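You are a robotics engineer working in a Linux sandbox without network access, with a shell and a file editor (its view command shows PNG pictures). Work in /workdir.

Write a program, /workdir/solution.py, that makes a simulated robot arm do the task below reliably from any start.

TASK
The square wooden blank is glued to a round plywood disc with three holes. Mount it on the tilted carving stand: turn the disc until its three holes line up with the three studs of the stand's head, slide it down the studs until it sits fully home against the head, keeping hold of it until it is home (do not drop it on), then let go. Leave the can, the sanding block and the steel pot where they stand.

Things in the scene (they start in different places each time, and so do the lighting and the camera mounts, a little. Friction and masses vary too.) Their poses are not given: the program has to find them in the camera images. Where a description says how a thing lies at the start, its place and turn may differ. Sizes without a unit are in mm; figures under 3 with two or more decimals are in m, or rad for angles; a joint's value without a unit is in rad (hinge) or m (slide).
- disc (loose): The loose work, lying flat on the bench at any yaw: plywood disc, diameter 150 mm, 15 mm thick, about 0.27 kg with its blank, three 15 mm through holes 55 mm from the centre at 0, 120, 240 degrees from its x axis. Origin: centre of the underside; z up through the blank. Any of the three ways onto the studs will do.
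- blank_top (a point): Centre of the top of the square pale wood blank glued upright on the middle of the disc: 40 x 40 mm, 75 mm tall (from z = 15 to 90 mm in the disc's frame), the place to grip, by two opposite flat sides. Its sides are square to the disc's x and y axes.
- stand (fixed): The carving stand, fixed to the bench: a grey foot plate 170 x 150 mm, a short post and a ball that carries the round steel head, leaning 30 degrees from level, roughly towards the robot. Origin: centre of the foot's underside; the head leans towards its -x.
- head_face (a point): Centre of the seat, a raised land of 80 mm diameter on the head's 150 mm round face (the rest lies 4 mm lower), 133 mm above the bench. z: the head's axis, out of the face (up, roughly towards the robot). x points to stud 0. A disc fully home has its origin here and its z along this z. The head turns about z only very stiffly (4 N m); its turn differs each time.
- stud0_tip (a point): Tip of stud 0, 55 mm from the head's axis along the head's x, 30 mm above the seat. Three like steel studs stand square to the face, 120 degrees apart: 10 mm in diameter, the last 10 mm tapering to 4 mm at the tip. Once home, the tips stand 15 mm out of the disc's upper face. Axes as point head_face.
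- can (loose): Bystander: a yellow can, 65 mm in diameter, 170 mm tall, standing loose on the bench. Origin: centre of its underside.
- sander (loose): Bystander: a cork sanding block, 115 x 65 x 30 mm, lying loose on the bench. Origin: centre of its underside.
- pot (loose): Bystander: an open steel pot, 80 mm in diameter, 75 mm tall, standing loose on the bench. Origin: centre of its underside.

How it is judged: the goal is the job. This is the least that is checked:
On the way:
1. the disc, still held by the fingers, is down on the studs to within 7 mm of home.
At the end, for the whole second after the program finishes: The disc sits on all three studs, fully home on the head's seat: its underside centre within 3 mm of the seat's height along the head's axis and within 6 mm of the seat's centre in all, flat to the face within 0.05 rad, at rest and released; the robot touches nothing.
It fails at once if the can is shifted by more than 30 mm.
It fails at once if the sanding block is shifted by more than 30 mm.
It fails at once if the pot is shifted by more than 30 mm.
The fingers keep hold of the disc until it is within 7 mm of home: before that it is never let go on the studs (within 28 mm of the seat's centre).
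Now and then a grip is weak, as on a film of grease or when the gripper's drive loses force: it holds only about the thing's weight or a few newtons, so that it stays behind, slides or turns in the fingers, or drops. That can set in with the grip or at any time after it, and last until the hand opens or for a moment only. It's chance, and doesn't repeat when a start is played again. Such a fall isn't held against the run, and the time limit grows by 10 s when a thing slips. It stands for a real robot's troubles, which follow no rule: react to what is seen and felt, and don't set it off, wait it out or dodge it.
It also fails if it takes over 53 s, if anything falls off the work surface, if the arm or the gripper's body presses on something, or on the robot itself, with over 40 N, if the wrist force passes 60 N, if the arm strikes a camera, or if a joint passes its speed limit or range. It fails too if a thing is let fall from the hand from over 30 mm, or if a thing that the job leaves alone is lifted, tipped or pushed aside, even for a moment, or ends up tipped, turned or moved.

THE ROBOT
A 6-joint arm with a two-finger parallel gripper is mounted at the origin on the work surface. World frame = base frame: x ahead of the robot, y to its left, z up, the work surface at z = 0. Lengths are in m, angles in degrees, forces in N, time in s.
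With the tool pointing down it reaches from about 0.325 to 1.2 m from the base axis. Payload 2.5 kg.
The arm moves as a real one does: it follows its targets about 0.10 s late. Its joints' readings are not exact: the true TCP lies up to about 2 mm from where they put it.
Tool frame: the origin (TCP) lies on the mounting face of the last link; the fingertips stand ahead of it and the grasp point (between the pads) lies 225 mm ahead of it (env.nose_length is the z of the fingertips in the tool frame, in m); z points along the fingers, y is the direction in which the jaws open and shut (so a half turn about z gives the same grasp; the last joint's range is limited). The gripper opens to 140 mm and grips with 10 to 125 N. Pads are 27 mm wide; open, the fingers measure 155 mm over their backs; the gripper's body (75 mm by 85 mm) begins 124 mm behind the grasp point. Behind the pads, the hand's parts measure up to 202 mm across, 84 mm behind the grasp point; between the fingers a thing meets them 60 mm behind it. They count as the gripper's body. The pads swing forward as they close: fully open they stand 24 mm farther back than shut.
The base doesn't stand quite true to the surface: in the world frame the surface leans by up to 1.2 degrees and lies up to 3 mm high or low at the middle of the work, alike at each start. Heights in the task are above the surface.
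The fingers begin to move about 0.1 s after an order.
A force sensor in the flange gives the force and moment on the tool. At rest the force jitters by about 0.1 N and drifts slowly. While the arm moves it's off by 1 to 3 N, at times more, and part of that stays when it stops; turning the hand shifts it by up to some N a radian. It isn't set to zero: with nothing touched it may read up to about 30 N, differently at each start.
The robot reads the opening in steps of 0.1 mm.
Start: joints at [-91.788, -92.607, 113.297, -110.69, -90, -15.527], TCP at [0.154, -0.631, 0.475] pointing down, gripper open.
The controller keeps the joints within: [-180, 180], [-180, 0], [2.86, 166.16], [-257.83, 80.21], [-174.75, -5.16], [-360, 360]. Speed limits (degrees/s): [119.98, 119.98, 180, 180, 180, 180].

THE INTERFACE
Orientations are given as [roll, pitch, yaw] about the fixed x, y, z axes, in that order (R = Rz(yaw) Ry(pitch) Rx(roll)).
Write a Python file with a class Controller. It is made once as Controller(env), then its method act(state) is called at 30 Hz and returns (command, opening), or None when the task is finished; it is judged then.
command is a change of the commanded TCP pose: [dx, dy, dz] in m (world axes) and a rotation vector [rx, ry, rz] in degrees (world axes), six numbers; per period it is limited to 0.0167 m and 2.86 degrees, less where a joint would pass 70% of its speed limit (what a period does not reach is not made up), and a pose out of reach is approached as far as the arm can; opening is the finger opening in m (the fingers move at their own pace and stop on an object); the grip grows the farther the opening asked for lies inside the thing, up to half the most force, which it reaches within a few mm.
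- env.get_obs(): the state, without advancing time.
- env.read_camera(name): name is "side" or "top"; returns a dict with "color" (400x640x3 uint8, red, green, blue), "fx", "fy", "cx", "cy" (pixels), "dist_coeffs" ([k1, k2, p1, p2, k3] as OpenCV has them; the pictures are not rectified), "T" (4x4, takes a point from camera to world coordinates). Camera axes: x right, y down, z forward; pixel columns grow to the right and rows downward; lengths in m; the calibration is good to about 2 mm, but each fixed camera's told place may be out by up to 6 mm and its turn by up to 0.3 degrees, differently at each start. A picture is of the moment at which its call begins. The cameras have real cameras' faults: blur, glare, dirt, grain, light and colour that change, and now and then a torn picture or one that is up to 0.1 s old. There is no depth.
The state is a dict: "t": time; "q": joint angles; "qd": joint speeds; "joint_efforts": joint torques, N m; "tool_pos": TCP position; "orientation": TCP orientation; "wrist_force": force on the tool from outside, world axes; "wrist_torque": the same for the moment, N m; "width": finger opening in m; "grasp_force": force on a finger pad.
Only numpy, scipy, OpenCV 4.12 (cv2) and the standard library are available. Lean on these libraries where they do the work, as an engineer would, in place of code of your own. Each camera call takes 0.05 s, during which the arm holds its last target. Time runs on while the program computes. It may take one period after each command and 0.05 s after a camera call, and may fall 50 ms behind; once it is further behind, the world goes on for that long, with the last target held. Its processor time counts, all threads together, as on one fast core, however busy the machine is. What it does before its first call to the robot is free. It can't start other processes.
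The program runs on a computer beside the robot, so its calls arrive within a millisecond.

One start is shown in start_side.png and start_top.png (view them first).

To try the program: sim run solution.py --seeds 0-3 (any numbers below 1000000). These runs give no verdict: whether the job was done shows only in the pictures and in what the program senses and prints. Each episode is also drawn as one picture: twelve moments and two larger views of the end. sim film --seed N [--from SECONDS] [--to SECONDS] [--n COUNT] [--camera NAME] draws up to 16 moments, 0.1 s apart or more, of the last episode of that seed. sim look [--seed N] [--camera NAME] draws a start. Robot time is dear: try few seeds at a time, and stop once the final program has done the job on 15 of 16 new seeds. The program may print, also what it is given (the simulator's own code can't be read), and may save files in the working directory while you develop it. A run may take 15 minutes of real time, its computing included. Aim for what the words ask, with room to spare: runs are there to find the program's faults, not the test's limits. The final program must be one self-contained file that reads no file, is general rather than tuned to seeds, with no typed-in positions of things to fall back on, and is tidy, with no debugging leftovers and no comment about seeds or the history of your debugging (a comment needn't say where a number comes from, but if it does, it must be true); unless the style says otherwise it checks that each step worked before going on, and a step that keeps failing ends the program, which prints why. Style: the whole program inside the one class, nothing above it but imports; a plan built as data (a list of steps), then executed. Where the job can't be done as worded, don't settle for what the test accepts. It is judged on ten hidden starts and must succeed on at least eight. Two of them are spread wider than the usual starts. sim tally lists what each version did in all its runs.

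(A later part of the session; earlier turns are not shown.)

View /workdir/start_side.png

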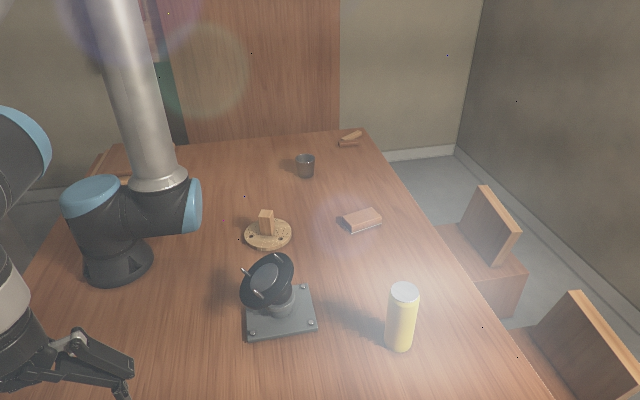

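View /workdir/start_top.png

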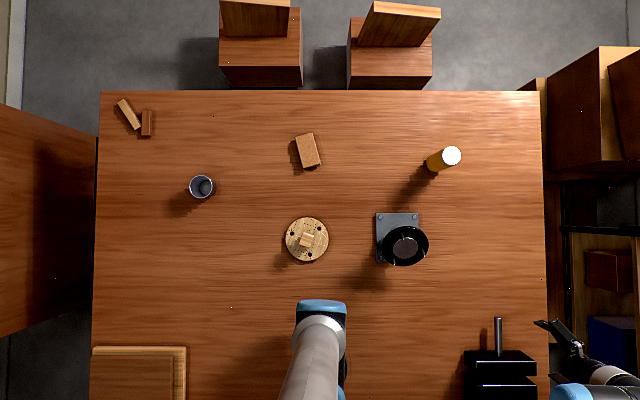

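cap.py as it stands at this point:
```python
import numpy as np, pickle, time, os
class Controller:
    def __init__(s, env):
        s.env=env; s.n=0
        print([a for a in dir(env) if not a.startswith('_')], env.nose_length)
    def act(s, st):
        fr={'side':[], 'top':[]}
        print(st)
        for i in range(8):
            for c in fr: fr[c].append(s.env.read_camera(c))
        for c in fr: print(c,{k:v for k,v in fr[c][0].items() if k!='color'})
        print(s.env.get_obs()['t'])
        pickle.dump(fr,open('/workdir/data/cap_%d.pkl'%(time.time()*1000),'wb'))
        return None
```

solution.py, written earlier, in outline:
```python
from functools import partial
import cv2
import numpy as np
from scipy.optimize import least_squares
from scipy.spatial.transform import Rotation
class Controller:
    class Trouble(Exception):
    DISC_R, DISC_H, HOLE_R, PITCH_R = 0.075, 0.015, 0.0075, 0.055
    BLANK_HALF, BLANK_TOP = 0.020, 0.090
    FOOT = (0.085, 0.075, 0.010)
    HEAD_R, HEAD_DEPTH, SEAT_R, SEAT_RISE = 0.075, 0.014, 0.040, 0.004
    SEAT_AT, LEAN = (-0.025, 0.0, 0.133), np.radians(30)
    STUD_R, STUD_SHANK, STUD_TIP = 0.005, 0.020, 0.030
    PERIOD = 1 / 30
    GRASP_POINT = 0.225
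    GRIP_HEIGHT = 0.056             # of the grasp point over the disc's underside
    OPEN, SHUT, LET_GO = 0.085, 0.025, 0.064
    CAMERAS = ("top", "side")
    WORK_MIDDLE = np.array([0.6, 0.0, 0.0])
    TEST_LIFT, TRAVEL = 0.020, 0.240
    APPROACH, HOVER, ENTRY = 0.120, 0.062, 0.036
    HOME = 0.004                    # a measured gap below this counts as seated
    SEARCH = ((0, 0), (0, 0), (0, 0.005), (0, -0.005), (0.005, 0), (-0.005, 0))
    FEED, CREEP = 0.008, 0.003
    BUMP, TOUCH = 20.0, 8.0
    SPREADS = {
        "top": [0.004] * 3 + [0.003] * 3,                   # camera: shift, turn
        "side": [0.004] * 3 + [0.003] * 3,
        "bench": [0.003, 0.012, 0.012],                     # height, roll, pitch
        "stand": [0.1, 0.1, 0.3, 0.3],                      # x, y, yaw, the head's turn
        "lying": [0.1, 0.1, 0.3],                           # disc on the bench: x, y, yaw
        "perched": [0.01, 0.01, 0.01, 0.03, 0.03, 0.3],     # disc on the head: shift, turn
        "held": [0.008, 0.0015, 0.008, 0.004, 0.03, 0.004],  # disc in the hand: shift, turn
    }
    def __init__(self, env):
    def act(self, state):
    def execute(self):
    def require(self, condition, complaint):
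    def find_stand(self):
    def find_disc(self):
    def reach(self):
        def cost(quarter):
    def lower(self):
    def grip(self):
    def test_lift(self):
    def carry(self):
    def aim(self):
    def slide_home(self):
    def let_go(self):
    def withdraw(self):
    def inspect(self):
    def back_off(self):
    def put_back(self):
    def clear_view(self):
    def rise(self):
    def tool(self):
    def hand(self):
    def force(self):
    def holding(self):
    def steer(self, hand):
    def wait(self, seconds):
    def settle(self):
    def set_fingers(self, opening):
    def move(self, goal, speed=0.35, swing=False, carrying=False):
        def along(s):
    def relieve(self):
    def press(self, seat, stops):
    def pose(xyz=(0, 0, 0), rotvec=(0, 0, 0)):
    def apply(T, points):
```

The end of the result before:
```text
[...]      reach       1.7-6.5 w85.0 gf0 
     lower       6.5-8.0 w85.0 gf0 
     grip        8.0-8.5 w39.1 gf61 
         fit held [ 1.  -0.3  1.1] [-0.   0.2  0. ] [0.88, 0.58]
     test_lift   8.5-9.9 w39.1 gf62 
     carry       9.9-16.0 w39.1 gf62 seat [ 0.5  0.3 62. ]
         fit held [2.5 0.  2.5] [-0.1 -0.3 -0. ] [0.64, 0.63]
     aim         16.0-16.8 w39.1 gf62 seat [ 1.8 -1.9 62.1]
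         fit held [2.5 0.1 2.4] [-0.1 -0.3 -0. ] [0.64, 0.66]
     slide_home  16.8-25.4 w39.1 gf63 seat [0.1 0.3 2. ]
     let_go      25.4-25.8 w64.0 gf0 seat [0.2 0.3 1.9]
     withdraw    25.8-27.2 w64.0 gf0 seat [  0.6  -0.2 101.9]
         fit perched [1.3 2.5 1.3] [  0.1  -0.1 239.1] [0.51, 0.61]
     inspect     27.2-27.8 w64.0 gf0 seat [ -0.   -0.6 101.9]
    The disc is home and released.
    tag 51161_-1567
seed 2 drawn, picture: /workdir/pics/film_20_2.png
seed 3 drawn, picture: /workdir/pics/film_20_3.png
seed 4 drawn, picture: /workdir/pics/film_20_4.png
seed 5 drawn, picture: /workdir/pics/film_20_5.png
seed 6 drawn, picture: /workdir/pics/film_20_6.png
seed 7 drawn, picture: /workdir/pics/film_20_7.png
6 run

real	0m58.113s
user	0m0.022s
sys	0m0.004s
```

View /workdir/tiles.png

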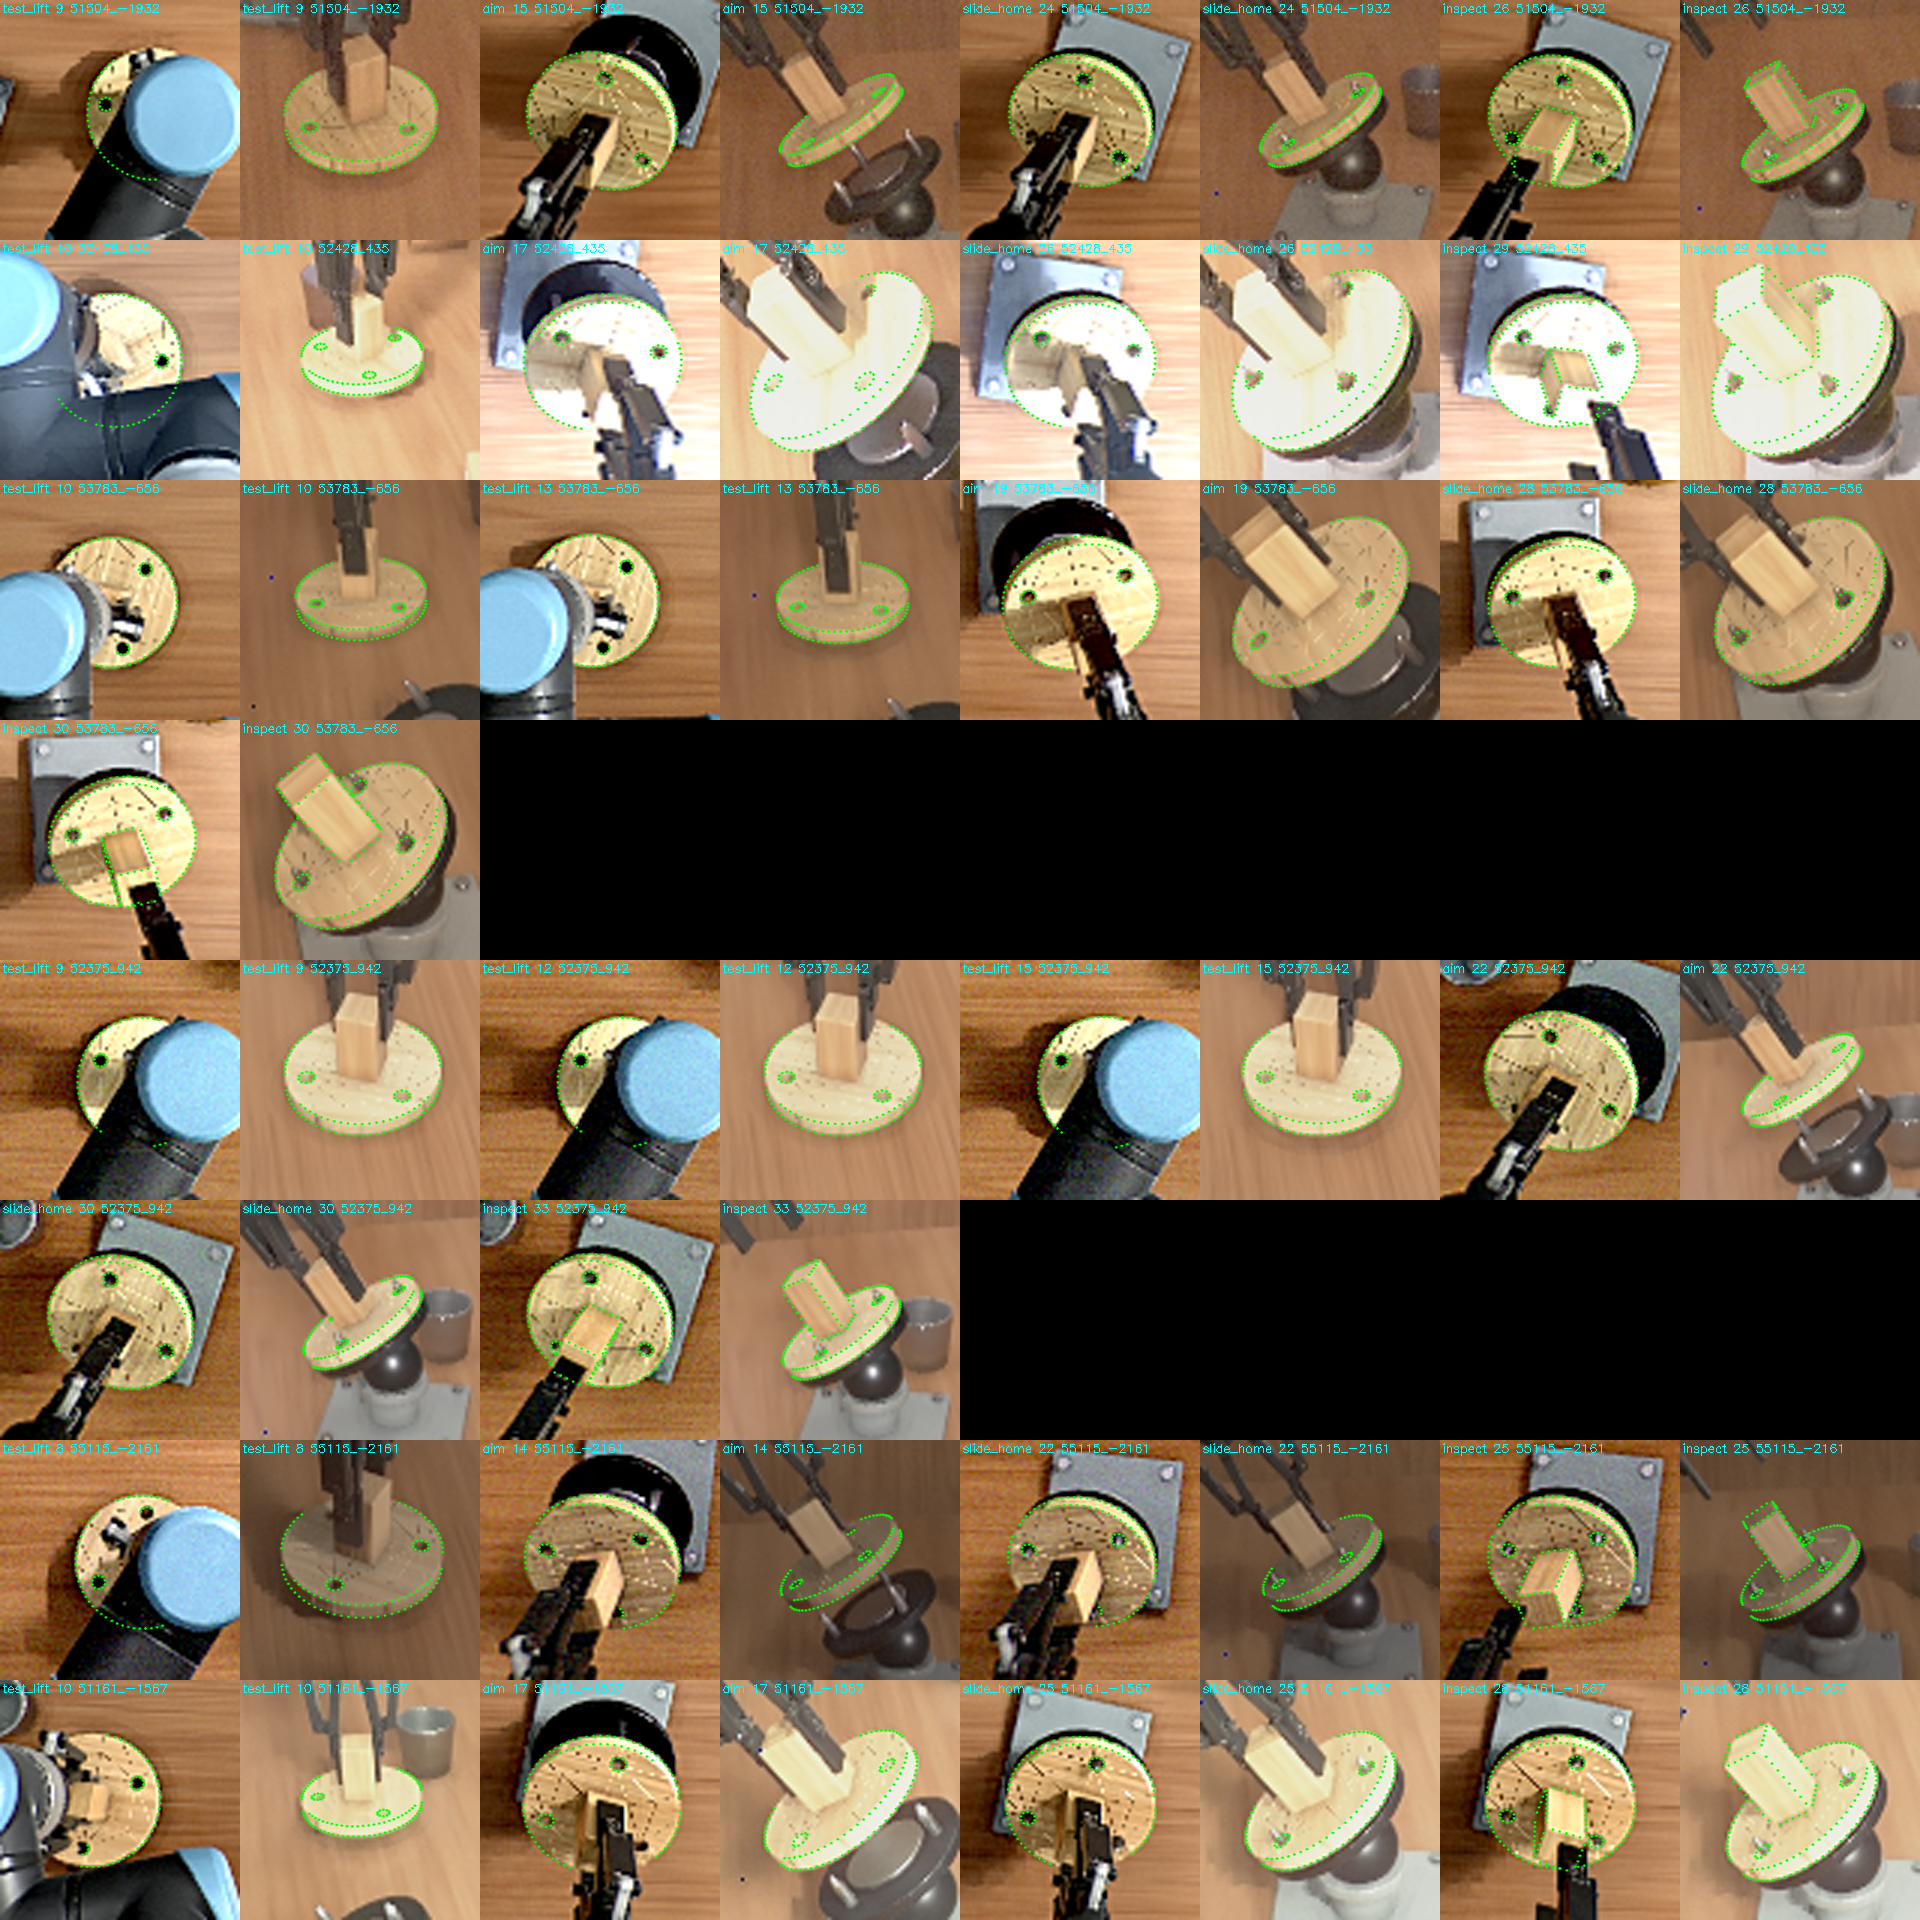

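```bash
cd /workdir; cat > gl.py <<'E'
import pickle,sys,numpy as np
np.set_printoptions(suppress=True,linewidth=200,precision=1,floatmode='fixed')
d=pickle.load(open(f'data/run_{sys.argv[1]}.pkl','rb'))
t0,t1,k=map(float,sys.argv[2:5]);z=None
for i,(cur,st,tg) in enumerate(d['log']):
    if t0<=st['t']<=t1:
        if z is None: z=st
        if i%k==0: print(cur[:6],'%.2f'%st['t'],st['tool_pos']*1e3,st['wrist_force']-z['wrist_force'],'%.1f %.1f'%(st['width']*1e3,st['grasp_force']))
E
python3 gl.py 52375_942 7.0 12.1 2;echo; python3 gl.py 53783_-656 8.2 9.7 2; python3 - <<'E'
import pickle,glob,numpy as np
np.set_printoptions(suppress=True,linewidth=200,precision=0)
for f in glob.glob('/workdir/data/run_*'):
    d=pickle.load(open(f,'rb'));q=np.array([l[1]['q'] for l in d['log']]);print(q.min(0),q.max(0),(d['est']['bench']*1e3), min(l[1]['grasp_force'] for l in d['log'] if l[0] in('carry','aim','slide_home')))
E
```

```text
lower 7.03 [ 533.2 -113.8  278.9] [-0.3 -0.0  0.0] 85.0 0.0
lower 7.10 [ 533.2 -113.8  278.9] [-0.5 -0.2  0.1] 85.0 0.0
grip 7.17 [ 533.2 -113.8  278.9] [-0.1 -0.2 -0.1] 85.0 0.0
grip 7.23 [ 533.2 -113.8  278.9] [-0.2 -0.5  0.3] 85.0 0.0
grip 7.30 [ 533.2 -113.8  278.9] [-0.2 -0.1 -0.0] 71.0 0.0
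grip 7.37 [ 533.2 -113.8  278.9] [-0.4 -0.1  0.2] 54.4 0.0
grip 7.43 [ 533.2 -113.8  279.0] [-1.6 -0.4  6.9] 39.0 62.2
grip 7.50 [ 533.4 -113.8  279.1] [ 0.6 -0.8  2.0] 39.0 62.6
grip 7.57 [ 533.4 -113.9  279.1] [ 0.5 -0.4  2.0] 39.0 62.6
test_l 7.63 [ 533.4 -113.9  279.1] [ 0.5 -0.6  1.9] 39.0 62.7
test_l 7.70 [ 533.3 -113.8  279.1] [ 0.7 -0.5 -0.0] 39.4 41.0
test_l 7.77 [ 533.2 -113.8  279.4] [-0.5 -0.2 -3.2] 39.5 29.4
test_l 7.83 [ 533.1 -113.7  280.5] [-0.0 -1.1 -3.3] 39.5 28.2
test_l 7.90 [ 533.1 -113.8  283.3] [-1.0 -1.3 -3.6] 39.5 26.0
test_l 7.97 [ 533.0 -113.8  287.2] [ 0.3 -1.1 -2.3] 39.5 23.2
test_l 8.03 [ 533.1 -113.8  291.6] [-0.2  0.2 -1.9] 39.5 20.5
test_l 8.10 [ 533.1 -113.9  295.2] [-0.2 -0.5 -0.5] 39.4 22.9
test_l 8.17 [ 533.1 -113.9  297.5] [-0.5 -0.8 -2.5] 39.2 28.1
test_l 8.23 [ 533.0 -113.9  298.5] [-0.8 -0.1 -2.6] 39.1 28.2
test_l 8.30 [ 533.0 -113.9  298.7] [-0.6 -0.1 -2.8] 39.1 28.2
test_l 8.37 [ 533.0 -113.9  298.8] [-0.4 -0.2 -3.0] 39.1 28.2
put_ba 9.02 [ 533.0 -113.9  298.8] [-0.2 -0.6 -2.9] 39.1 28.2
put_ba 9.08 [ 533.0 -113.9  298.8] [-0.0 -0.2 -3.1] 39.1 28.2
put_ba 9.15 [ 533.1 -113.9  298.9] [-0.2 -1.0 -1.0] 53.1 0.0
put_ba 9.22 [ 533.1 -113.9  298.9] [-0.5 -0.7 -1.0] 69.8 0.0
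put_ba 9.28 [ 533.1 -113.9  298.9] [-0.3 -1.1 -1.0] 84.2 0.0
put_ba 9.35 [ 533.1 -113.9  298.9] [-0.3 -0.7 -1.2] 85.0 0.0
put_ba 9.42 [ 533.1 -113.9  298.9] [-0.8 -1.0 -1.1] 85.0 0.0
lower 9.48 [ 533.1 -113.9  298.9] [-0.8 -0.6 -0.9] 85.0 0.0
lower 9.55 [ 533.1 -113.9  298.8] [-0.7 -0.6 -0.7] 85.0 0.0
lower 9.62 [ 533.1 -113.9  298.1] [-0.7 -0.6 -0.1] 85.0 0.0
lower 9.68 [ 533.2 -113.9  295.9] [ 0.5 -0.5  0.4] 85.0 0.0
lower 9.75 [ 533.3 -113.9  291.8] [ 0.1 -0.7  0.4] 85.0 0.0
lower 9.82 [ 533.2 -113.8  286.9] [-0.7 -0.7 -1.5] 85.0 0.0
lower 9.88 [ 533.2 -113.8  282.7] [-0.0 -0.3 -2.0] 85.0 0.0
lower 9.95 [ 533.1 -113.7  280.1] [-0.4 -0.3 -1.5] 85.0 0.0
lower 10.02 [ 533.2 -113.7  279.1] [-0.3 -0.8 -0.8] 85.0 0.0
lower 10.08 [ 533.2 -113.8  278.9] [ 0.0 -0.6 -0.2] 85.0 0.0
grip 10.15 [ 533.2 -113.8  278.9] [-0.1 -0.8 -0.6] 85.0 0.0
grip 10.22 [ 533.2 -113.8  278.9] [-0.1 -0.6 -0.4] 85.0 0.0
grip 10.28 [ 533.2 -113.8  278.9] [ 0.1 -0.4 -0.6] 79.0 0.0
grip 10.35 [ 533.2 -113.8  278.9] [-0.4 -0.7 -0.8] 62.6 0.0
grip 10.42 [ 533.2 -113.8  278.9] [-0.2 -0.5 -0.6] 46.0 0.0
grip 10.48 [ 533.4 -113.9  279.2] [ 0.7 -1.0  0.0] 39.0 62.7
grip 10.55 [ 533.4 -113.9  279.1] [ 0.6 -0.6  0.8] 39.0 62.6
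test_l 10.62 [ 533.4 -113.9  279.1] [ 0.5 -1.0  1.2] 39.0 62.6
test_l 10.68 [ 533.4 -113.8  279.1] [-0.3 -0.4  1.8] 39.0 62.8
test_l 10.75 [ 533.3 -113.8  279.2] [ 0.1 -0.4 -2.2] 39.8 15.0
test_l 10.82 [ 533.2 -113.8  279.8] [ 0.5 -1.4 -2.3] 39.8 12.4
test_l 10.88 [ 533.1 -113.8  281.8] [-0.4 -1.5 -2.7] 39.8 11.7
test_l 10.95 [ 533.1 -113.8  285.3] [ 1.0 -1.4 -2.2] 39.8 10.6
test_l 11.02 [ 533.1 -113.9  289.6] [-0.2 -1.1 -1.0] 39.8 9.3
test_l 11.08 [ 533.1 -113.9  293.7] [-0.1 -0.4 -0.4] 39.8 8.1
test_l 11.15 [ 533.1 -113.9  296.6] [-0.5  0.5 -1.6] 39.7 11.3
test_l 11.22 [ 533.1 -113.9  298.2] [-0.5  0.2 -0.8] 39.6 12.0
test_l 11.28 [ 533.1 -113.9  298.7] [-0.4  0.2 -0.6] 39.6 12.0
test_l 11.35 [ 533.1 -113.9  298.9] [ 0.3 -0.6 -1.0] 39.6 12.1
put_ba 11.42 [ 533.1 -113.9  298.9] [ 0.4 -0.4 -1.3] 39.6 12.1
put_ba 12.06 [ 533.1 -113.9  298.9] [ 0.0 -0.9 -1.3] 39.6 12.1

grip 8.23 [476.6 199.4 277.7] [0.3 0.2 1.5] 39.2 62.0
grip 8.30 [476.6 199.4 277.7] [0.1 0.3 1.8] 39.2 62.0
test_l 8.37 [476.6 199.4 277.7] [-0.4  0.7  2.7] 39.2 62.2
test_l 8.43 [476.6 199.4 277.7] [ 0.3 -0.1 -0.3] 39.2 62.0
test_l 8.50 [476.4 199.4 277.9] [-1.2 -0.3 -3.9] 39.6 31.3
test_l 8.57 [476.3 199.4 279.1] [-0.4  0.4 -4.3] 39.6 29.4
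test_l 8.63 [476.2 199.4 281.8] [-1.0  0.7 -3.9] 39.6 27.1
test_l 8.70 [476.2 199.3 285.8] [-1.0  0.3 -2.7] 39.6 24.1
test_l 8.77 [476.2 199.3 290.2] [-1.1  0.3 -2.5] 39.6 21.2
test_l 8.83 [476.2 199.3 293.9] [-1.3  0.1 -1.7] 39.4 23.1
test_l 8.90 [476.2 199.3 296.1] [-1.0 -0.0 -2.9] 39.2 29.0
test_l 8.97 [476.2 199.3 297.1] [-0.4  0.1 -3.2] 39.2 29.1
test_l 9.03 [476.2 199.3 297.4] [-0.5  0.7 -3.4] 39.2 29.1
test_l 9.10 [476.1 199.3 297.4] [-0.4  0.6 -3.0] 39.2 29.1
[ -92. -127.  113. -152. -109.  -72.] [  17.  -92.  149. -104.  -89.   41.] [-3.  5. -6.] 61.50010943412781
[ -92. -116.  113. -153. -111. -229.] [  23.  -91.  143. -104.  -89.  -16.] [-0.  4. -7.] 61.888768672943115
[ -92. -149.  113. -135.  -90.  -69.] [  13.  -85.  153. -101.  -63.   51.] [ -2.   8. -13.] 61.494516134262085
[ -92. -126.  113. -155. -102.  -16.] [  19.  -88.  147. -105.  -86.   97.] [ -0.   2. -13.] 61.49285316467285
[ -92. -116.  113. -135.  -90.  -16.] [  -3.  -90.  140. -105.  -59.   68.] [ -3.  16. -11.] 61.45504117012024
[ -92. -126.  104. -139.  -90.  -16.] [   9.  -76.  145. -104.  -62.  212.] [-2. 11. -9.] 61.88810706138611
[ -92. -133.  113. -135.  -92. -183.] [   3.  -93.  146. -103.  -60.   17.] [ -3.   8. -14.] 61.631598472595215
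[ -92. -116.  107. -155. -107.  -89.] [  17.  -79.  142. -106.  -90.  -16.] [-2.  5. -3.] 62.14552402496338
```

```bash
cd /workdir; sim run cap.py --seeds 100-135 | grep -c ran; i=12; for f in $(ls data/cap_*.pkl); do mv $f data/s$i.pkl; i=$((i+1)); done; cat > t3.py <<'E'
import pickle,sys,numpy as np,cv2
from solution import Controller
np.set_printoptions(suppress=True,linewidth=200,precision=3,legacy='1.25')
class Env:
    def __init__(s,d): s.d=d;s.n={'top':0,'side':0}
    def read_camera(s,c): s.n[c]+=1; return s.d[c][(s.n[c]-1)%8]
    def get_obs(s): return {}
A=[]
for i in range(48):
    C=Controller(Env(pickle.load(open(f'data/s{i}.pkl','rb'))))
    try: C.find_stand(); s1=C.est['stand'].copy(); C.find_stand(); s2=C.est['stand'].copy(); C.find_disc()
    except C.Trouble as e: print(i,e)
    v=C.look();e=C.est;H=C.head_pose(e);D=C.lying_pose(e)
    st=[C.agreement(v,H@C.spin(t),C.stud_edges) for t in np.radians(np.arange(0,120,2))]
    al=[C.agreement(v,D@C.spin(t),C.hole_edges)+C.agreement(v,D@C.spin(t),C.blank_edges) for t in np.radians(np.arange(0,360,30))]
    print(i,e['stand'][:2],'yaw %.0f'%np.degrees(e['stand'][2]),'rep',np.degrees(s2-s1)[2:].round(1),e['lying'][:2],'d %.2f'%np.linalg.norm(e['lying'][:2]-e['stand'][:2]),'face',[round(C.agreement([x],H,C.face_edges),2) for x in v],'disc',[round(C.agreement([x],D,C.disc_edges),2) for x in v],'stud %.2f/%.2f'%(st[0],max(st[6:-6])),'yaw %.2f/%.2f'%(al[0],max(al[1:])))
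E
OMP_NUM_THREADS=1 python3 t3.py
```

```text
36
0 [0.58  0.183] yaw -19 rep [-0.  -0.1] [ 0.678 -0.026] d 0.23 face [0.81, 0.49] disc [0.74, 0.66] stud 0.43/0.11 yaw 1.21/0.81
1 [ 0.608 -0.184] yaw 18 rep [-0.   0.1] [0.541 0.154] d 0.34 face [0.71, 0.79] disc [0.8, 0.59] stud 0.40/0.07 yaw 1.24/0.89
2 [ 0.514 -0.315] yaw -9 rep [0.  0.1] [0.659 0.28 ] d 0.61 face [0.86, 0.74] disc [0.72, 0.48] stud 0.29/0.02 yaw 0.82/0.62
3 [ 0.522 -0.221] yaw 3 rep [ 0.  -0.1] [0.48  0.201] d 0.42 face [0.83, 0.75] disc [0.76, 0.61] stud 0.31/0.12 yaw 1.17/0.78
4 [0.505 0.169] yaw -17 rep [-0.1  0. ] [ 0.53  -0.088] d 0.26 face [0.8, 0.5] disc [0.72, 0.62] stud 0.43/0.16 yaw 1.13/0.80
5 [0.555 0.227] yaw -16 rep [ 0.1 -0.1] [ 0.535 -0.112] d 0.34 face [0.81, 0.52] disc [0.75, 0.73] stud 0.27/0.13 yaw 1.26/0.90
6 [0.537 0.138] yaw 11 rep [-0.1 -0. ] [ 0.537 -0.173] d 0.31 face [0.8, 0.65] disc [0.78, 0.52] stud 0.37/0.12 yaw 1.22/0.80
7 [0.514 0.24 ] yaw -5 rep [ 0.1 -0.1] [ 0.565 -0.145] d 0.39 face [0.76, 0.54] disc [0.73, 0.63] stud 0.60/0.21 yaw 1.19/0.85
8 [ 0.498 -0.144] yaw -11 rep [-0.  -0.1] [0.532 0.303] d 0.45 face [0.82, 0.63] disc [0.73, 0.53] stud 0.41/0.08 yaw 0.90/0.59
9 [ 0.448 -0.164] yaw 11 rep [-0.  0.] [0.62  0.162] d 0.37 face [0.84, 0.77] disc [0.71, 0.67] stud 0.31/0.01 yaw 1.08/0.85
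10 [0.616 0.054] yaw -14 rep [0.1 0. ] [ 0.466 -0.195] d 0.29 face [0.8, 0.67] disc [0.75, 0.65] stud 0.20/-0.04 yaw 1.21/0.89
11 [0.586 0.209] yaw -18 rep [ 0.  -0.1] [ 0.571 -0.209] d 0.42 face [0.81, 0.5] disc [0.28, 0.58] stud 0.49/0.20 yaw 0.86/0.68
12 [0.591 0.065] yaw -18 rep [-0.1  0.1] [ 0.551 -0.203] d 0.27 face [0.79, 0.53] disc [0.76, 0.69] stud 0.55/0.23 yaw 1.29/0.89
13 [0.496 0.178] yaw -8 rep [ 0.  -0.1] [ 0.455 -0.283] d 0.46 face [0.86, 0.58] disc [0.76, 0.71] stud 0.38/0.09 yaw 1.35/0.89
14 [ 0.577 -0.199] yaw 4 rep [0. 0.] [0.617 0.136] d 0.34 face [0.83, 0.7] disc [0.76, 0.62] stud 0.41/0.12 yaw 1.20/0.88
15 [ 0.441 -0.189] yaw 14 rep [-0.1  0. ] [0.431 0.041] d 0.23 face [0.82, 0.77] disc [0.78, 0.3] stud 0.40/0.07 yaw 0.91/0.57
16 [0.56  0.068] yaw 9 rep [ 0.  -0.1] [ 0.609 -0.324] d 0.40 face [0.78, 0.68] disc [0.73, 0.62] stud 0.48/0.07 yaw 1.31/0.81
17 [ 0.489 -0.249] yaw -1 rep [0. 0.] [0.625 0.1  ] d 0.38 face [0.85, 0.74] disc [0.75, 0.63] stud 0.25/0.03 yaw 1.11/0.86
18 [0.58  0.177] yaw 0 rep [ 0.  -0.1] [ 0.562 -0.244] d 0.42 face [0.83, 0.59] disc [0.71, 0.64] stud 0.43/0.12 yaw 1.18/0.86
19 [0.634 0.271] yaw -15 rep [ 0.  -0.1] [ 0.422 -0.166] d 0.49 face [0.8, 0.58] disc [0.74, 0.71] stud 0.27/-0.01 yaw 1.28/0.96
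20 [0.518 0.249] yaw -6 rep [ 0.  -0.1] [ 0.525 -0.139] d 0.39 face [0.82, 0.59] disc [0.74, 0.7] stud 0.35/0.11 yaw 1.27/0.92
21 [ 0.443 -0.213] yaw 0 rep [-0. -0.] [0.64  0.209] d 0.47 face [0.83, 0.71] disc [0.74, 0.59] stud 0.38/0.04 yaw 1.08/0.84
22 [ 0.601 -0.262] yaw -7 rep [-0. -0.] [0.478 0.293] d 0.57 face [0.87, 0.78] disc [0.74, 0.6] stud 0.31/0.09 yaw 1.04/0.65
23 [0.487 0.216] yaw 6 rep [-0.1  0.1] [ 0.495 -0.322] d 0.54 face [0.81, 0.59] disc [0.74, 0.62] stud 0.42/0.10 yaw 1.14/0.82
24 [ 0.584 -0.206] yaw 8 rep [-0. -0.] [0.551 0.008] d 0.22 face [0.83, 0.8] disc [0.84, 0.35] stud 0.24/0.11 yaw 1.16/0.71
25 [0.52  0.098] yaw 5 rep [ 0.  -0.1] [ 0.548 -0.126] d 0.23 face [0.79, 0.67] disc [0.73, 0.66] stud 0.25/0.05 yaw 1.12/0.85
26 [0.504 0.24 ] yaw -19 rep [-0.1  0.1] [ 0.466 -0.184] d 0.43 face [0.77, 0.41] disc [0.72, 0.65] stud 0.58/0.20 yaw 1.12/0.75
27 [ 0.556 -0.287] yaw 13 rep [ 0.4 -0.6] [0.432 0.189] d 0.49 face [0.71, 0.88] disc [0.73, 0.62] stud 0.22/0.06 yaw 1.19/0.79
28 [0.633 0.107] yaw -6 rep [-0.  -0.1] [ 0.414 -0.152] d 0.34 face [0.78, 0.59] disc [0.72, 0.67] stud 0.45/0.21 yaw 1.17/0.92
29 the studs cannot be made out
29 [0.453 0.322] yaw 18 rep [-0.  -0.1] [0. 0.] d 0.56 face [0.85, 0.73] disc [0.02, 0.04] stud 0.07/0.00 yaw 0.00/0.03
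30 [ 0.559 -0.28 ] yaw -11 rep [0. 0.] [0.585 0.25 ] d 0.53 face [0.78, 0.75] disc [0.73, 0.65] stud 0.30/0.01 yaw 1.06/0.80
31 [0.487 0.126] yaw -14 rep [ 0. -0.] [ 0.538 -0.12 ] d 0.25 face [0.84, 0.63] disc [0.76, 0.66] stud 0.49/0.12 yaw 1.30/0.92
32 [0.532 0.023] yaw 6 rep [0.  0.1] [ 0.558 -0.207] d 0.23 face [0.79, 0.74] disc [0.73, 0.63] stud 0.22/0.04 yaw 1.20/0.90
33 [0.491 0.17 ] yaw 3 rep [0. 0.] [ 0.569 -0.122] d 0.30 face [0.8, 0.6] disc [0.74, 0.62] stud 0.33/0.16 yaw 1.11/0.79
34 [0.63 0.21] yaw -12 rep [-0.   0.2] [ 0.506 -0.112] d 0.35 face [0.82, 0.65] disc [0.77, 0.62] stud 0.12/-0.01 yaw 1.22/0.87
35 [ 0.513 -0.048] yaw -13 rep [-0.  -0.1] [0.548 0.175] d 0.23 face [0.68, 0.66] disc [0.77, 0.25] stud 0.16/0.06 yaw 0.84/0.44
36 [0.66  0.231] yaw -13 rep [-0.1  0.2] [ 0.464 -0.068] d 0.36 face [0.8, 0.64] disc [0.76, 0.7] stud 0.28/0.08 yaw 1.26/0.81
37 the studs cannot be made out
37 [ 0.658 -0.209] yaw 10 rep [-0.1  0.2] [0. 0.] d 0.69 face [0.81, 0.82] disc [-0.03, 0.11] stud 0.09/0.06 yaw 0.03/0.07
38 [0.55  0.174] yaw 19 rep [-0.   0.1] [ 0.571 -0.155] d 0.33 face [0.82, 0.66] disc [0.78, 0.7] stud 0.32/0.08 yaw 1.31/0.91
39 [0.499 0.083] yaw 16 rep [-0.   0.1] [ 0.572 -0.238] d 0.33 face [0.76, 0.69] disc [0.78, 0.6] stud 0.40/0.17 yaw 1.34/0.88
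40 [ 0.441 -0.072] yaw -3 rep [0.  0.1] [0.563 0.097] d 0.21 face [0.81, 0.57] disc [0.75, 0.61] stud 0.51/0.05 yaw 1.10/0.79
41 [ 0.471 -0.176] yaw 16 rep [-0.  0.] [0.406 0.249] d 0.43 face [0.8, 0.76] disc [0.72, 0.58] stud 0.42/0.08 yaw 1.02/0.73
42 [ 0.513 -0.264] yaw -3 rep [ 0.1 -0.1] [0.44  0.012] d 0.29 face [0.81, 0.7] disc [0.76, 0.61] stud 0.45/0.10 yaw 1.19/0.81
43 [0.613 0.076] yaw -14 rep [0. 0.] [ 0.544 -0.098] d 0.19 face [0.8, 0.69] disc [0.8, 0.6] stud 0.33/0.02 yaw 1.17/0.85
44 the studs cannot be made out
44 [ 0.663 -0.093] yaw 15 rep [0. 0.] [0. 0.] d 0.67 face [0.86, 0.83] disc [0.05, 0.08] stud 0.08/-0.01 yaw 0.02/0.06
45 [0.475 0.227] yaw 3 rep [-0.1  0.1] [ 0.45  -0.111] d 0.34 face [0.81, 0.57] disc [0.76, 0.65] stud 0.43/0.15 yaw 1.21/0.82
46 [ 0.575 -0.245] yaw 11 rep [-0.4  0.5] [0.596 0.177] d 0.42 face [0.71, 0.85] disc [0.75, 0.62] stud 0.22/0.05 yaw 1.24/0.81
47 [0.514 0.22 ] yaw 19 rep [ 0. -0.] [ 0.602 -0.185] d 0.41 face [0.84, 0.71] disc [0.75, 0.59] stud 0.33/0.06 yaw 1.27/0.89
```

```bash
cd /workdir; cat > t4.py <<'E'
import pickle,sys,numpy as np,cv2
from solution import Controller
exec(open('t3.py').read().split('A=[]')[0])
T=[]
for i in map(int,sys.argv[1:]):
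    C=Controller(Env(pickle.load(open(f'data/s{i}.pkl','rb'))))
    try: C.find_stand()
    except C.Trouble as e: print(i,e)
    H=C.head_pose(C.est)
    for v in C.look():
        px=C.outline(v,H,C.stud_edges)[1];c=C.project(C.est,v,H,np.zeros((1,3)))[0].round();r=32;S=320;k=S/2/r
        im=cv2.getRectSubPix(v['image'].clip(0,255).astype(np.uint8),(2*r,2*r),(c[0]-.5,c[1]-.5))
        im=cv2.resize((255*(im[...,::-1]/255)**.7).astype(np.uint8),(S,S),interpolation=cv2.INTER_CUBIC)
        for p in px: cv2.circle(im,tuple((((p-c+r+.5)*k-.5)*16).astype(int)),9,(0,255,0),-1,cv2.LINE_AA,4)
        T.append(im)
cv2.imwrite('st.png',np.vstack([np.hstack(T[r:r+6]) for r in range(0,len(T),6)]))
E
python3 t4.py 29 37 44 34 35 27 46 24 32
```

View /workdir/st.png

```text
29 the studs cannot be made out
37 the studs cannot be made out
44 the studs cannot be made out
```

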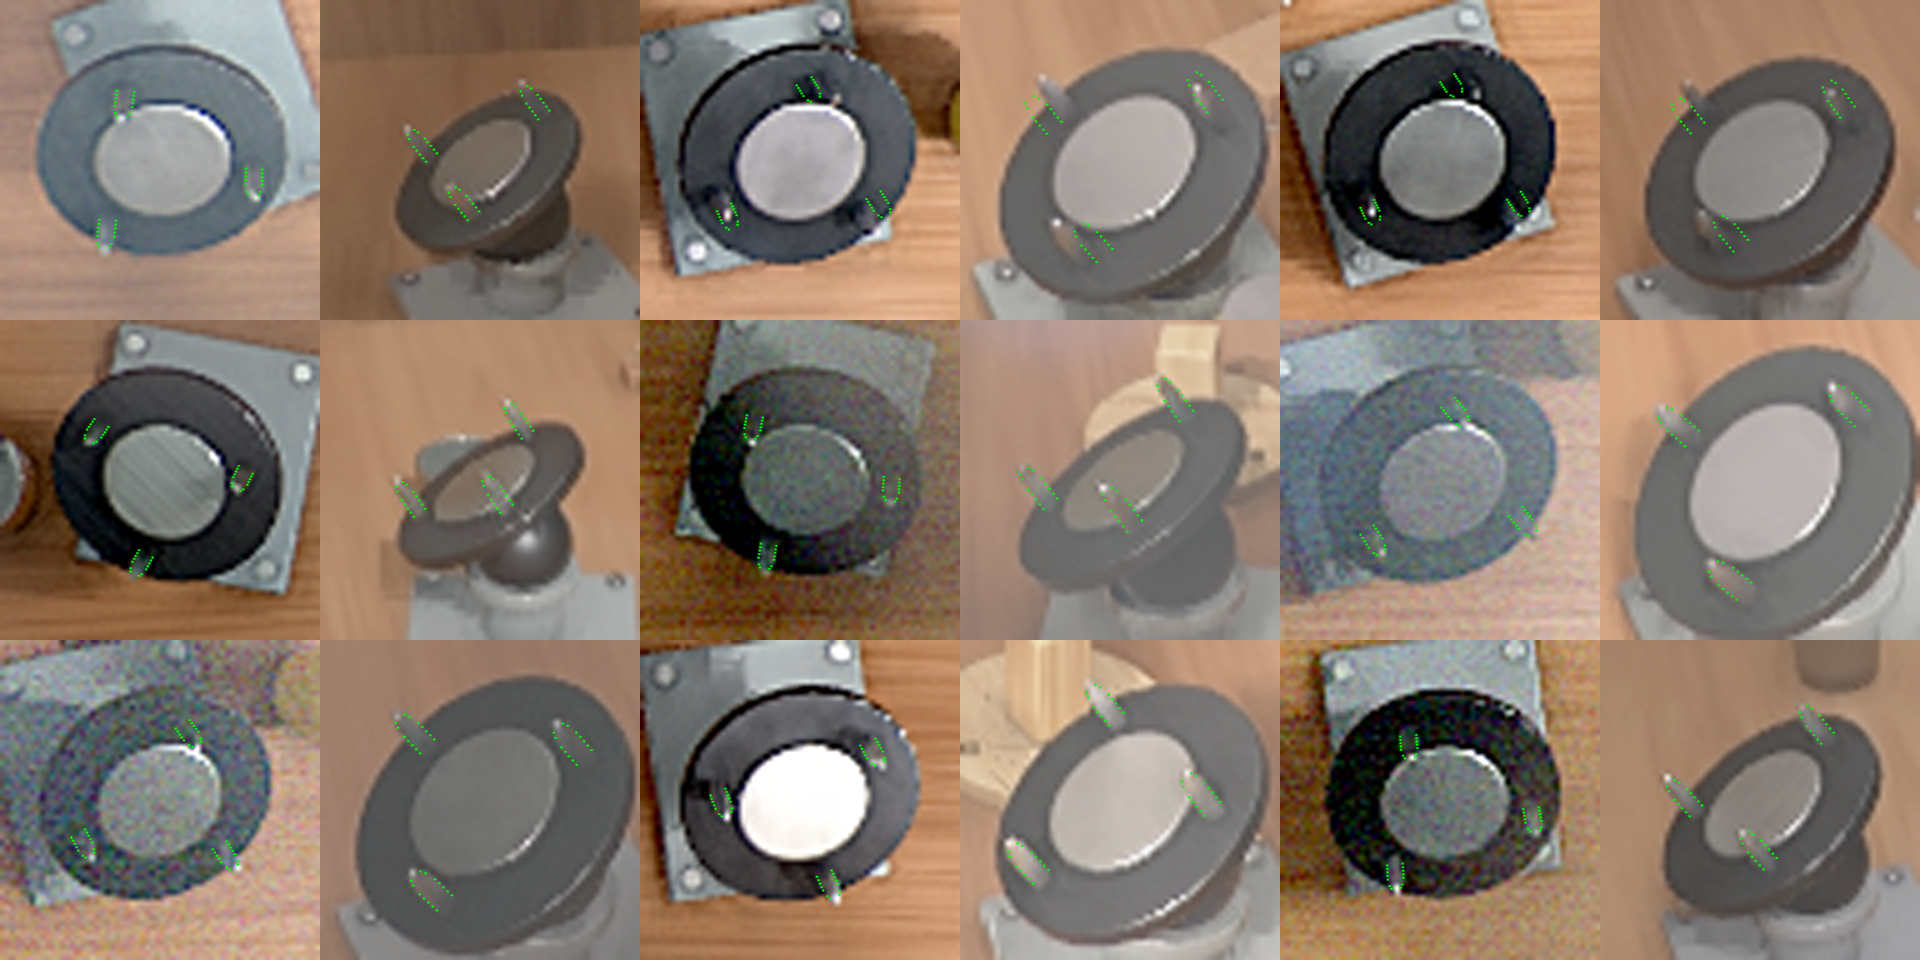

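```bash
cd /workdir; cat > t5.py <<'E'
import pickle,sys,os,numpy as np,cv2
from solution import Controller
exec(open('t3.py').read().split('A=[]')[0])
turns=np.radians(np.arange(0,120,1))
def ridge(C,v,T,hs,w,sat):
    P=np.array([[x,y,h] for x,y in C.triad() for h in hs])
    eye=(np.linalg.inv(T)@C.camera_pose(C.est,v))[:3,3]; a=np.cross(eye,[0,0,1]);a*=w/np.linalg.norm(a)
    px=np.array([C.project(C.est,v,T,P+k*a) for k in (-1,0,1)],np.float32)
    l,c,r=cv2.remap(v['sm'],px,None,cv2.INTER_LINEAR)
    p=((c-l)*(c-r)).sum(1); p=np.sqrt(np.maximum(p,0))
    return np.mean(p/(p+sat+.5*np.linalg.norm(l-r,axis=1)))
def glint(C,v,T):
    P=np.array([[x,y,.0285] for x,y in C.triad()])
    px=C.project(C.est,v,T,P).astype(np.float32)[None]
    g=cv2.remap(v['th'],px,None,cv2.INTER_LINEAR)[0]
    return np.mean(g/(g+25))
R=[]
for i in range(48):
    C=Controller(Env(pickle.load(open(f'data/s{i}.pkl','rb'))))
    try: C.find_stand()
    except C.Trouble as e: pass
    H=C.head_pose(C.est); V=C.look(); o=[]
    for v in V:
        v['sm']=cv2.GaussianBlur(v['image'],(0,0),.6)
        v['th']=cv2.morphologyEx(v['sm'].mean(2),cv2.MORPH_TOPHAT,np.ones((4,4)))
        v['th']=np.maximum(v['sm'].mean(2)-cv2.medianBlur(v['sm'].mean(2),5),0)
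        Ts=[H@C.spin(t) for t in turns]
        o.append([[C.agreement([v],T,C.stud_edges) for T in Ts],[ridge(C,v,T,np.linspace(0,.026,9),.0085,15) for T in Ts],[glint(C,v,T) for T in Ts]])
    R.append(o)
R=np.array(R);np.save('R.npy',R)
def pk(s):
    k=s.argmax();r=np.roll(s,-k);return (k+60)%120-60,r[0],r[9:-9].max(),np.median(r)
for i,o in enumerate(R):
    print(i,*['%3d %.2f/%.2f |'%pk(o[:,j].mean(0))[:3] for j in range(3)],'ALL %3d %.2f/%.2f med %.2f'%pk(o.mean(0).mean(0)),'top/side',[int(pk(o[c].mean(0))[0]) for c in (0,1)])
E
OMP_NUM_THREADS=1 python3 t5.py
```

```text
0   0 0.44/0.13 |   0 0.73/0.30 |  -1 0.67/0.20 | ALL   0 0.61/0.15 med 0.06 top/side [0, 0]
1   1 0.39/0.07 |   0 0.59/0.30 |  -1 0.14/0.14 | ALL   0 0.37/0.14 med 0.03 top/side [0, 0]
2   0 0.29/0.02 |   0 0.52/0.30 |   1 0.46/0.11 | ALL   1 0.42/0.12 med 0.05 top/side [0, 1]
3   0 0.32/0.13 |   0 0.62/0.36 |   0 0.61/0.24 | ALL   0 0.52/0.19 med 0.03 top/side [0, 1]
4   0 0.43/0.16 |   0 0.71/0.29 |   0 0.59/0.23 | ALL   0 0.58/0.21 med 0.06 top/side [0, 0]
5   0 0.27/0.15 |   0 0.61/0.33 |   0 0.55/0.20 | ALL   0 0.48/0.23 med 0.04 top/side [0, 0]
6  -1 0.38/0.12 |  -1 0.70/0.32 |  -1 0.61/0.18 | ALL  -1 0.56/0.21 med 0.04 top/side [-1, -1]
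7   0 0.60/0.25 |   0 0.79/0.37 |   0 0.56/0.21 | ALL   0 0.65/0.26 med 0.03 top/side [0, 0]
8   0 0.41/0.12 |   0 0.76/0.30 |  -1 0.72/0.19 | ALL   0 0.62/0.19 med 0.01 top/side [0, -1]
9   0 0.31/0.02 |   0 0.58/0.36 |  -1 0.51/0.21 | ALL   0 0.46/0.16 med 0.06 top/side [-1, 0]
10   0 0.21/0.03 |  -1 0.61/0.26 |   0 0.57/0.14 | ALL   0 0.46/0.10 med 0.03 top/side [0, 0]
11   0 0.49/0.21 |   0 0.74/0.36 |   0 0.56/0.12 | ALL   0 0.60/0.22 med 0.04 top/side [0, 0]
12   0 0.55/0.30 |  -1 0.80/0.39 |   0 0.66/0.25 | ALL   0 0.66/0.30 med 0.05 top/side [0, 0]
13   1 0.39/0.12 |   0 0.63/0.27 |  -1 0.36/0.19 | ALL   0 0.46/0.19 med 0.03 top/side [0, 1]
14   0 0.41/0.16 |   0 0.66/0.37 |   0 0.59/0.15 | ALL   0 0.56/0.20 med 0.05 top/side [0, 0]
15   0 0.40/0.07 |   1 0.58/0.41 |  -1 0.54/0.26 | ALL   0 0.51/0.18 med 0.03 top/side [0, 0]
16   0 0.48/0.11 |   0 0.71/0.29 |  -1 0.61/0.17 | ALL   0 0.60/0.14 med 0.04 top/side [-1, 0]
17   0 0.25/0.05 |   0 0.53/0.33 |   1 0.48/0.20 | ALL   0 0.42/0.13 med 0.05 top/side [0, 0]
18   0 0.43/0.16 |   0 0.72/0.26 |   0 0.57/0.12 | ALL   0 0.58/0.18 med 0.03 top/side [0, 0]
19   0 0.28/0.04 |   0 0.64/0.29 |   0 0.56/0.16 | ALL   0 0.49/0.11 med 0.03 top/side [0, 0]
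20   0 0.35/0.16 |   0 0.64/0.31 |  -1 0.60/0.16 | ALL   0 0.53/0.20 med 0.02 top/side [0, 0]
21   0 0.38/0.07 |  -1 0.62/0.38 |   0 0.57/0.16 | ALL   0 0.52/0.18 med 0.01 top/side [0, 0]
22   0 0.31/0.10 |   0 0.58/0.33 |  -1 0.49/0.13 | ALL  -1 0.45/0.15 med 0.04 top/side [-1, -1]
23   0 0.42/0.13 |   0 0.64/0.28 |   0 0.54/0.21 | ALL   0 0.53/0.20 med 0.03 top/side [0, 0]
24   0 0.24/0.12 |   1 0.54/0.37 |   1 0.60/0.19 | ALL   1 0.46/0.18 med 0.06 top/side [1, 0]
25   0 0.25/0.12 |  -1 0.55/0.28 |   0 0.52/0.16 | ALL   0 0.44/0.15 med 0.04 top/side [-1, 1]
26   0 0.58/0.33 |   0 0.81/0.39 |   0 0.57/0.22 | ALL   0 0.65/0.28 med 0.02 top/side [0, 0]
27   0 0.22/0.07 |   1 0.44/0.36 |  -1 0.46/0.17 | ALL   0 0.37/0.20 med 0.02 top/side [0, 0]
28  -1 0.45/0.24 |   0 0.75/0.34 |   0 0.65/0.16 | ALL   0 0.62/0.24 med 0.05 top/side [0, 0]
29   0 0.07/0.05 |   1 0.37/0.21 |   1 0.48/0.16 | ALL   1 0.30/0.12 med 0.04 top/side [0, 1]
30  -1 0.30/0.09 |  -1 0.56/0.22 |  -1 0.54/0.13 | ALL  -1 0.46/0.13 med 0.05 top/side [-1, -1]
31   0 0.50/0.15 |   0 0.77/0.41 |   0 0.70/0.22 | ALL   0 0.66/0.19 med 0.05 top/side [0, 0]
32   0 0.23/0.06 |   0 0.53/0.23 |   0 0.53/0.19 | ALL   0 0.43/0.13 med 0.06 top/side [0, 0]
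33   0 0.33/0.20 |   0 0.66/0.42 |   0 0.58/0.23 | ALL   0 0.52/0.25 med 0.06 top/side [1, 0]
34   0 0.12/0.01 |   0 0.50/0.27 |   0 0.44/0.14 | ALL   0 0.35/0.10 med 0.03 top/side [0, 0]
35  -1 0.16/0.07 |   0 0.41/0.20 |   0 0.38/0.09 | ALL  -1 0.31/0.10 med 0.03 top/side [0, -1]
36   0 0.28/0.16 |   1 0.60/0.28 |   0 0.55/0.12 | ALL   0 0.48/0.18 med 0.01 top/side [0, 0]
37  -1 0.09/0.08 |   0 0.39/0.38 | -12 0.54/0.16 | ALL -12 0.33/0.17 med 0.02 top/side [-9, -12]
38   0 0.32/0.12 |   0 0.61/0.38 |   1 0.62/0.19 | ALL   0 0.51/0.20 med 0.04 top/side [0, 1]
39   0 0.40/0.18 |   1 0.62/0.31 |  -1 0.39/0.16 | ALL   0 0.46/0.21 med 0.02 top/side [0, 0]
40   0 0.52/0.13 |   0 0.77/0.33 |   0 0.67/0.23 | ALL   0 0.65/0.23 med 0.04 top/side [0, -1]
41   0 0.42/0.11 |   0 0.61/0.39 |   0 0.51/0.14 | ALL   0 0.51/0.19 med 0.02 top/side [-1, 0]
42   0 0.45/0.13 |   0 0.74/0.33 |   0 0.66/0.19 | ALL   0 0.62/0.15 med 0.06 top/side [0, 0]
43   0 0.33/0.07 |   0 0.68/0.25 |   1 0.58/0.14 | ALL   0 0.53/0.11 med 0.06 top/side [0, 0]
44  -1 0.08/0.02 |  -7 0.39/0.33 | -11 0.46/0.07 | ALL  -9 0.29/0.16 med 0.02 top/side [-7, -9]
45   0 0.44/0.26 |   0 0.69/0.32 |  -1 0.50/0.17 | ALL   0 0.54/0.25 med 0.04 top/side [0, 0]
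46   0 0.22/0.05 |   2 0.50/0.33 |   1 0.54/0.14 | ALL   1 0.42/0.17 med 0.03 top/side [1, 0]
47   0 0.34/0.10 |  -1 0.53/0.25 |   1 0.37/0.10 | ALL   0 0.41/0.13 med 0.02 top/side [0, 1]
```

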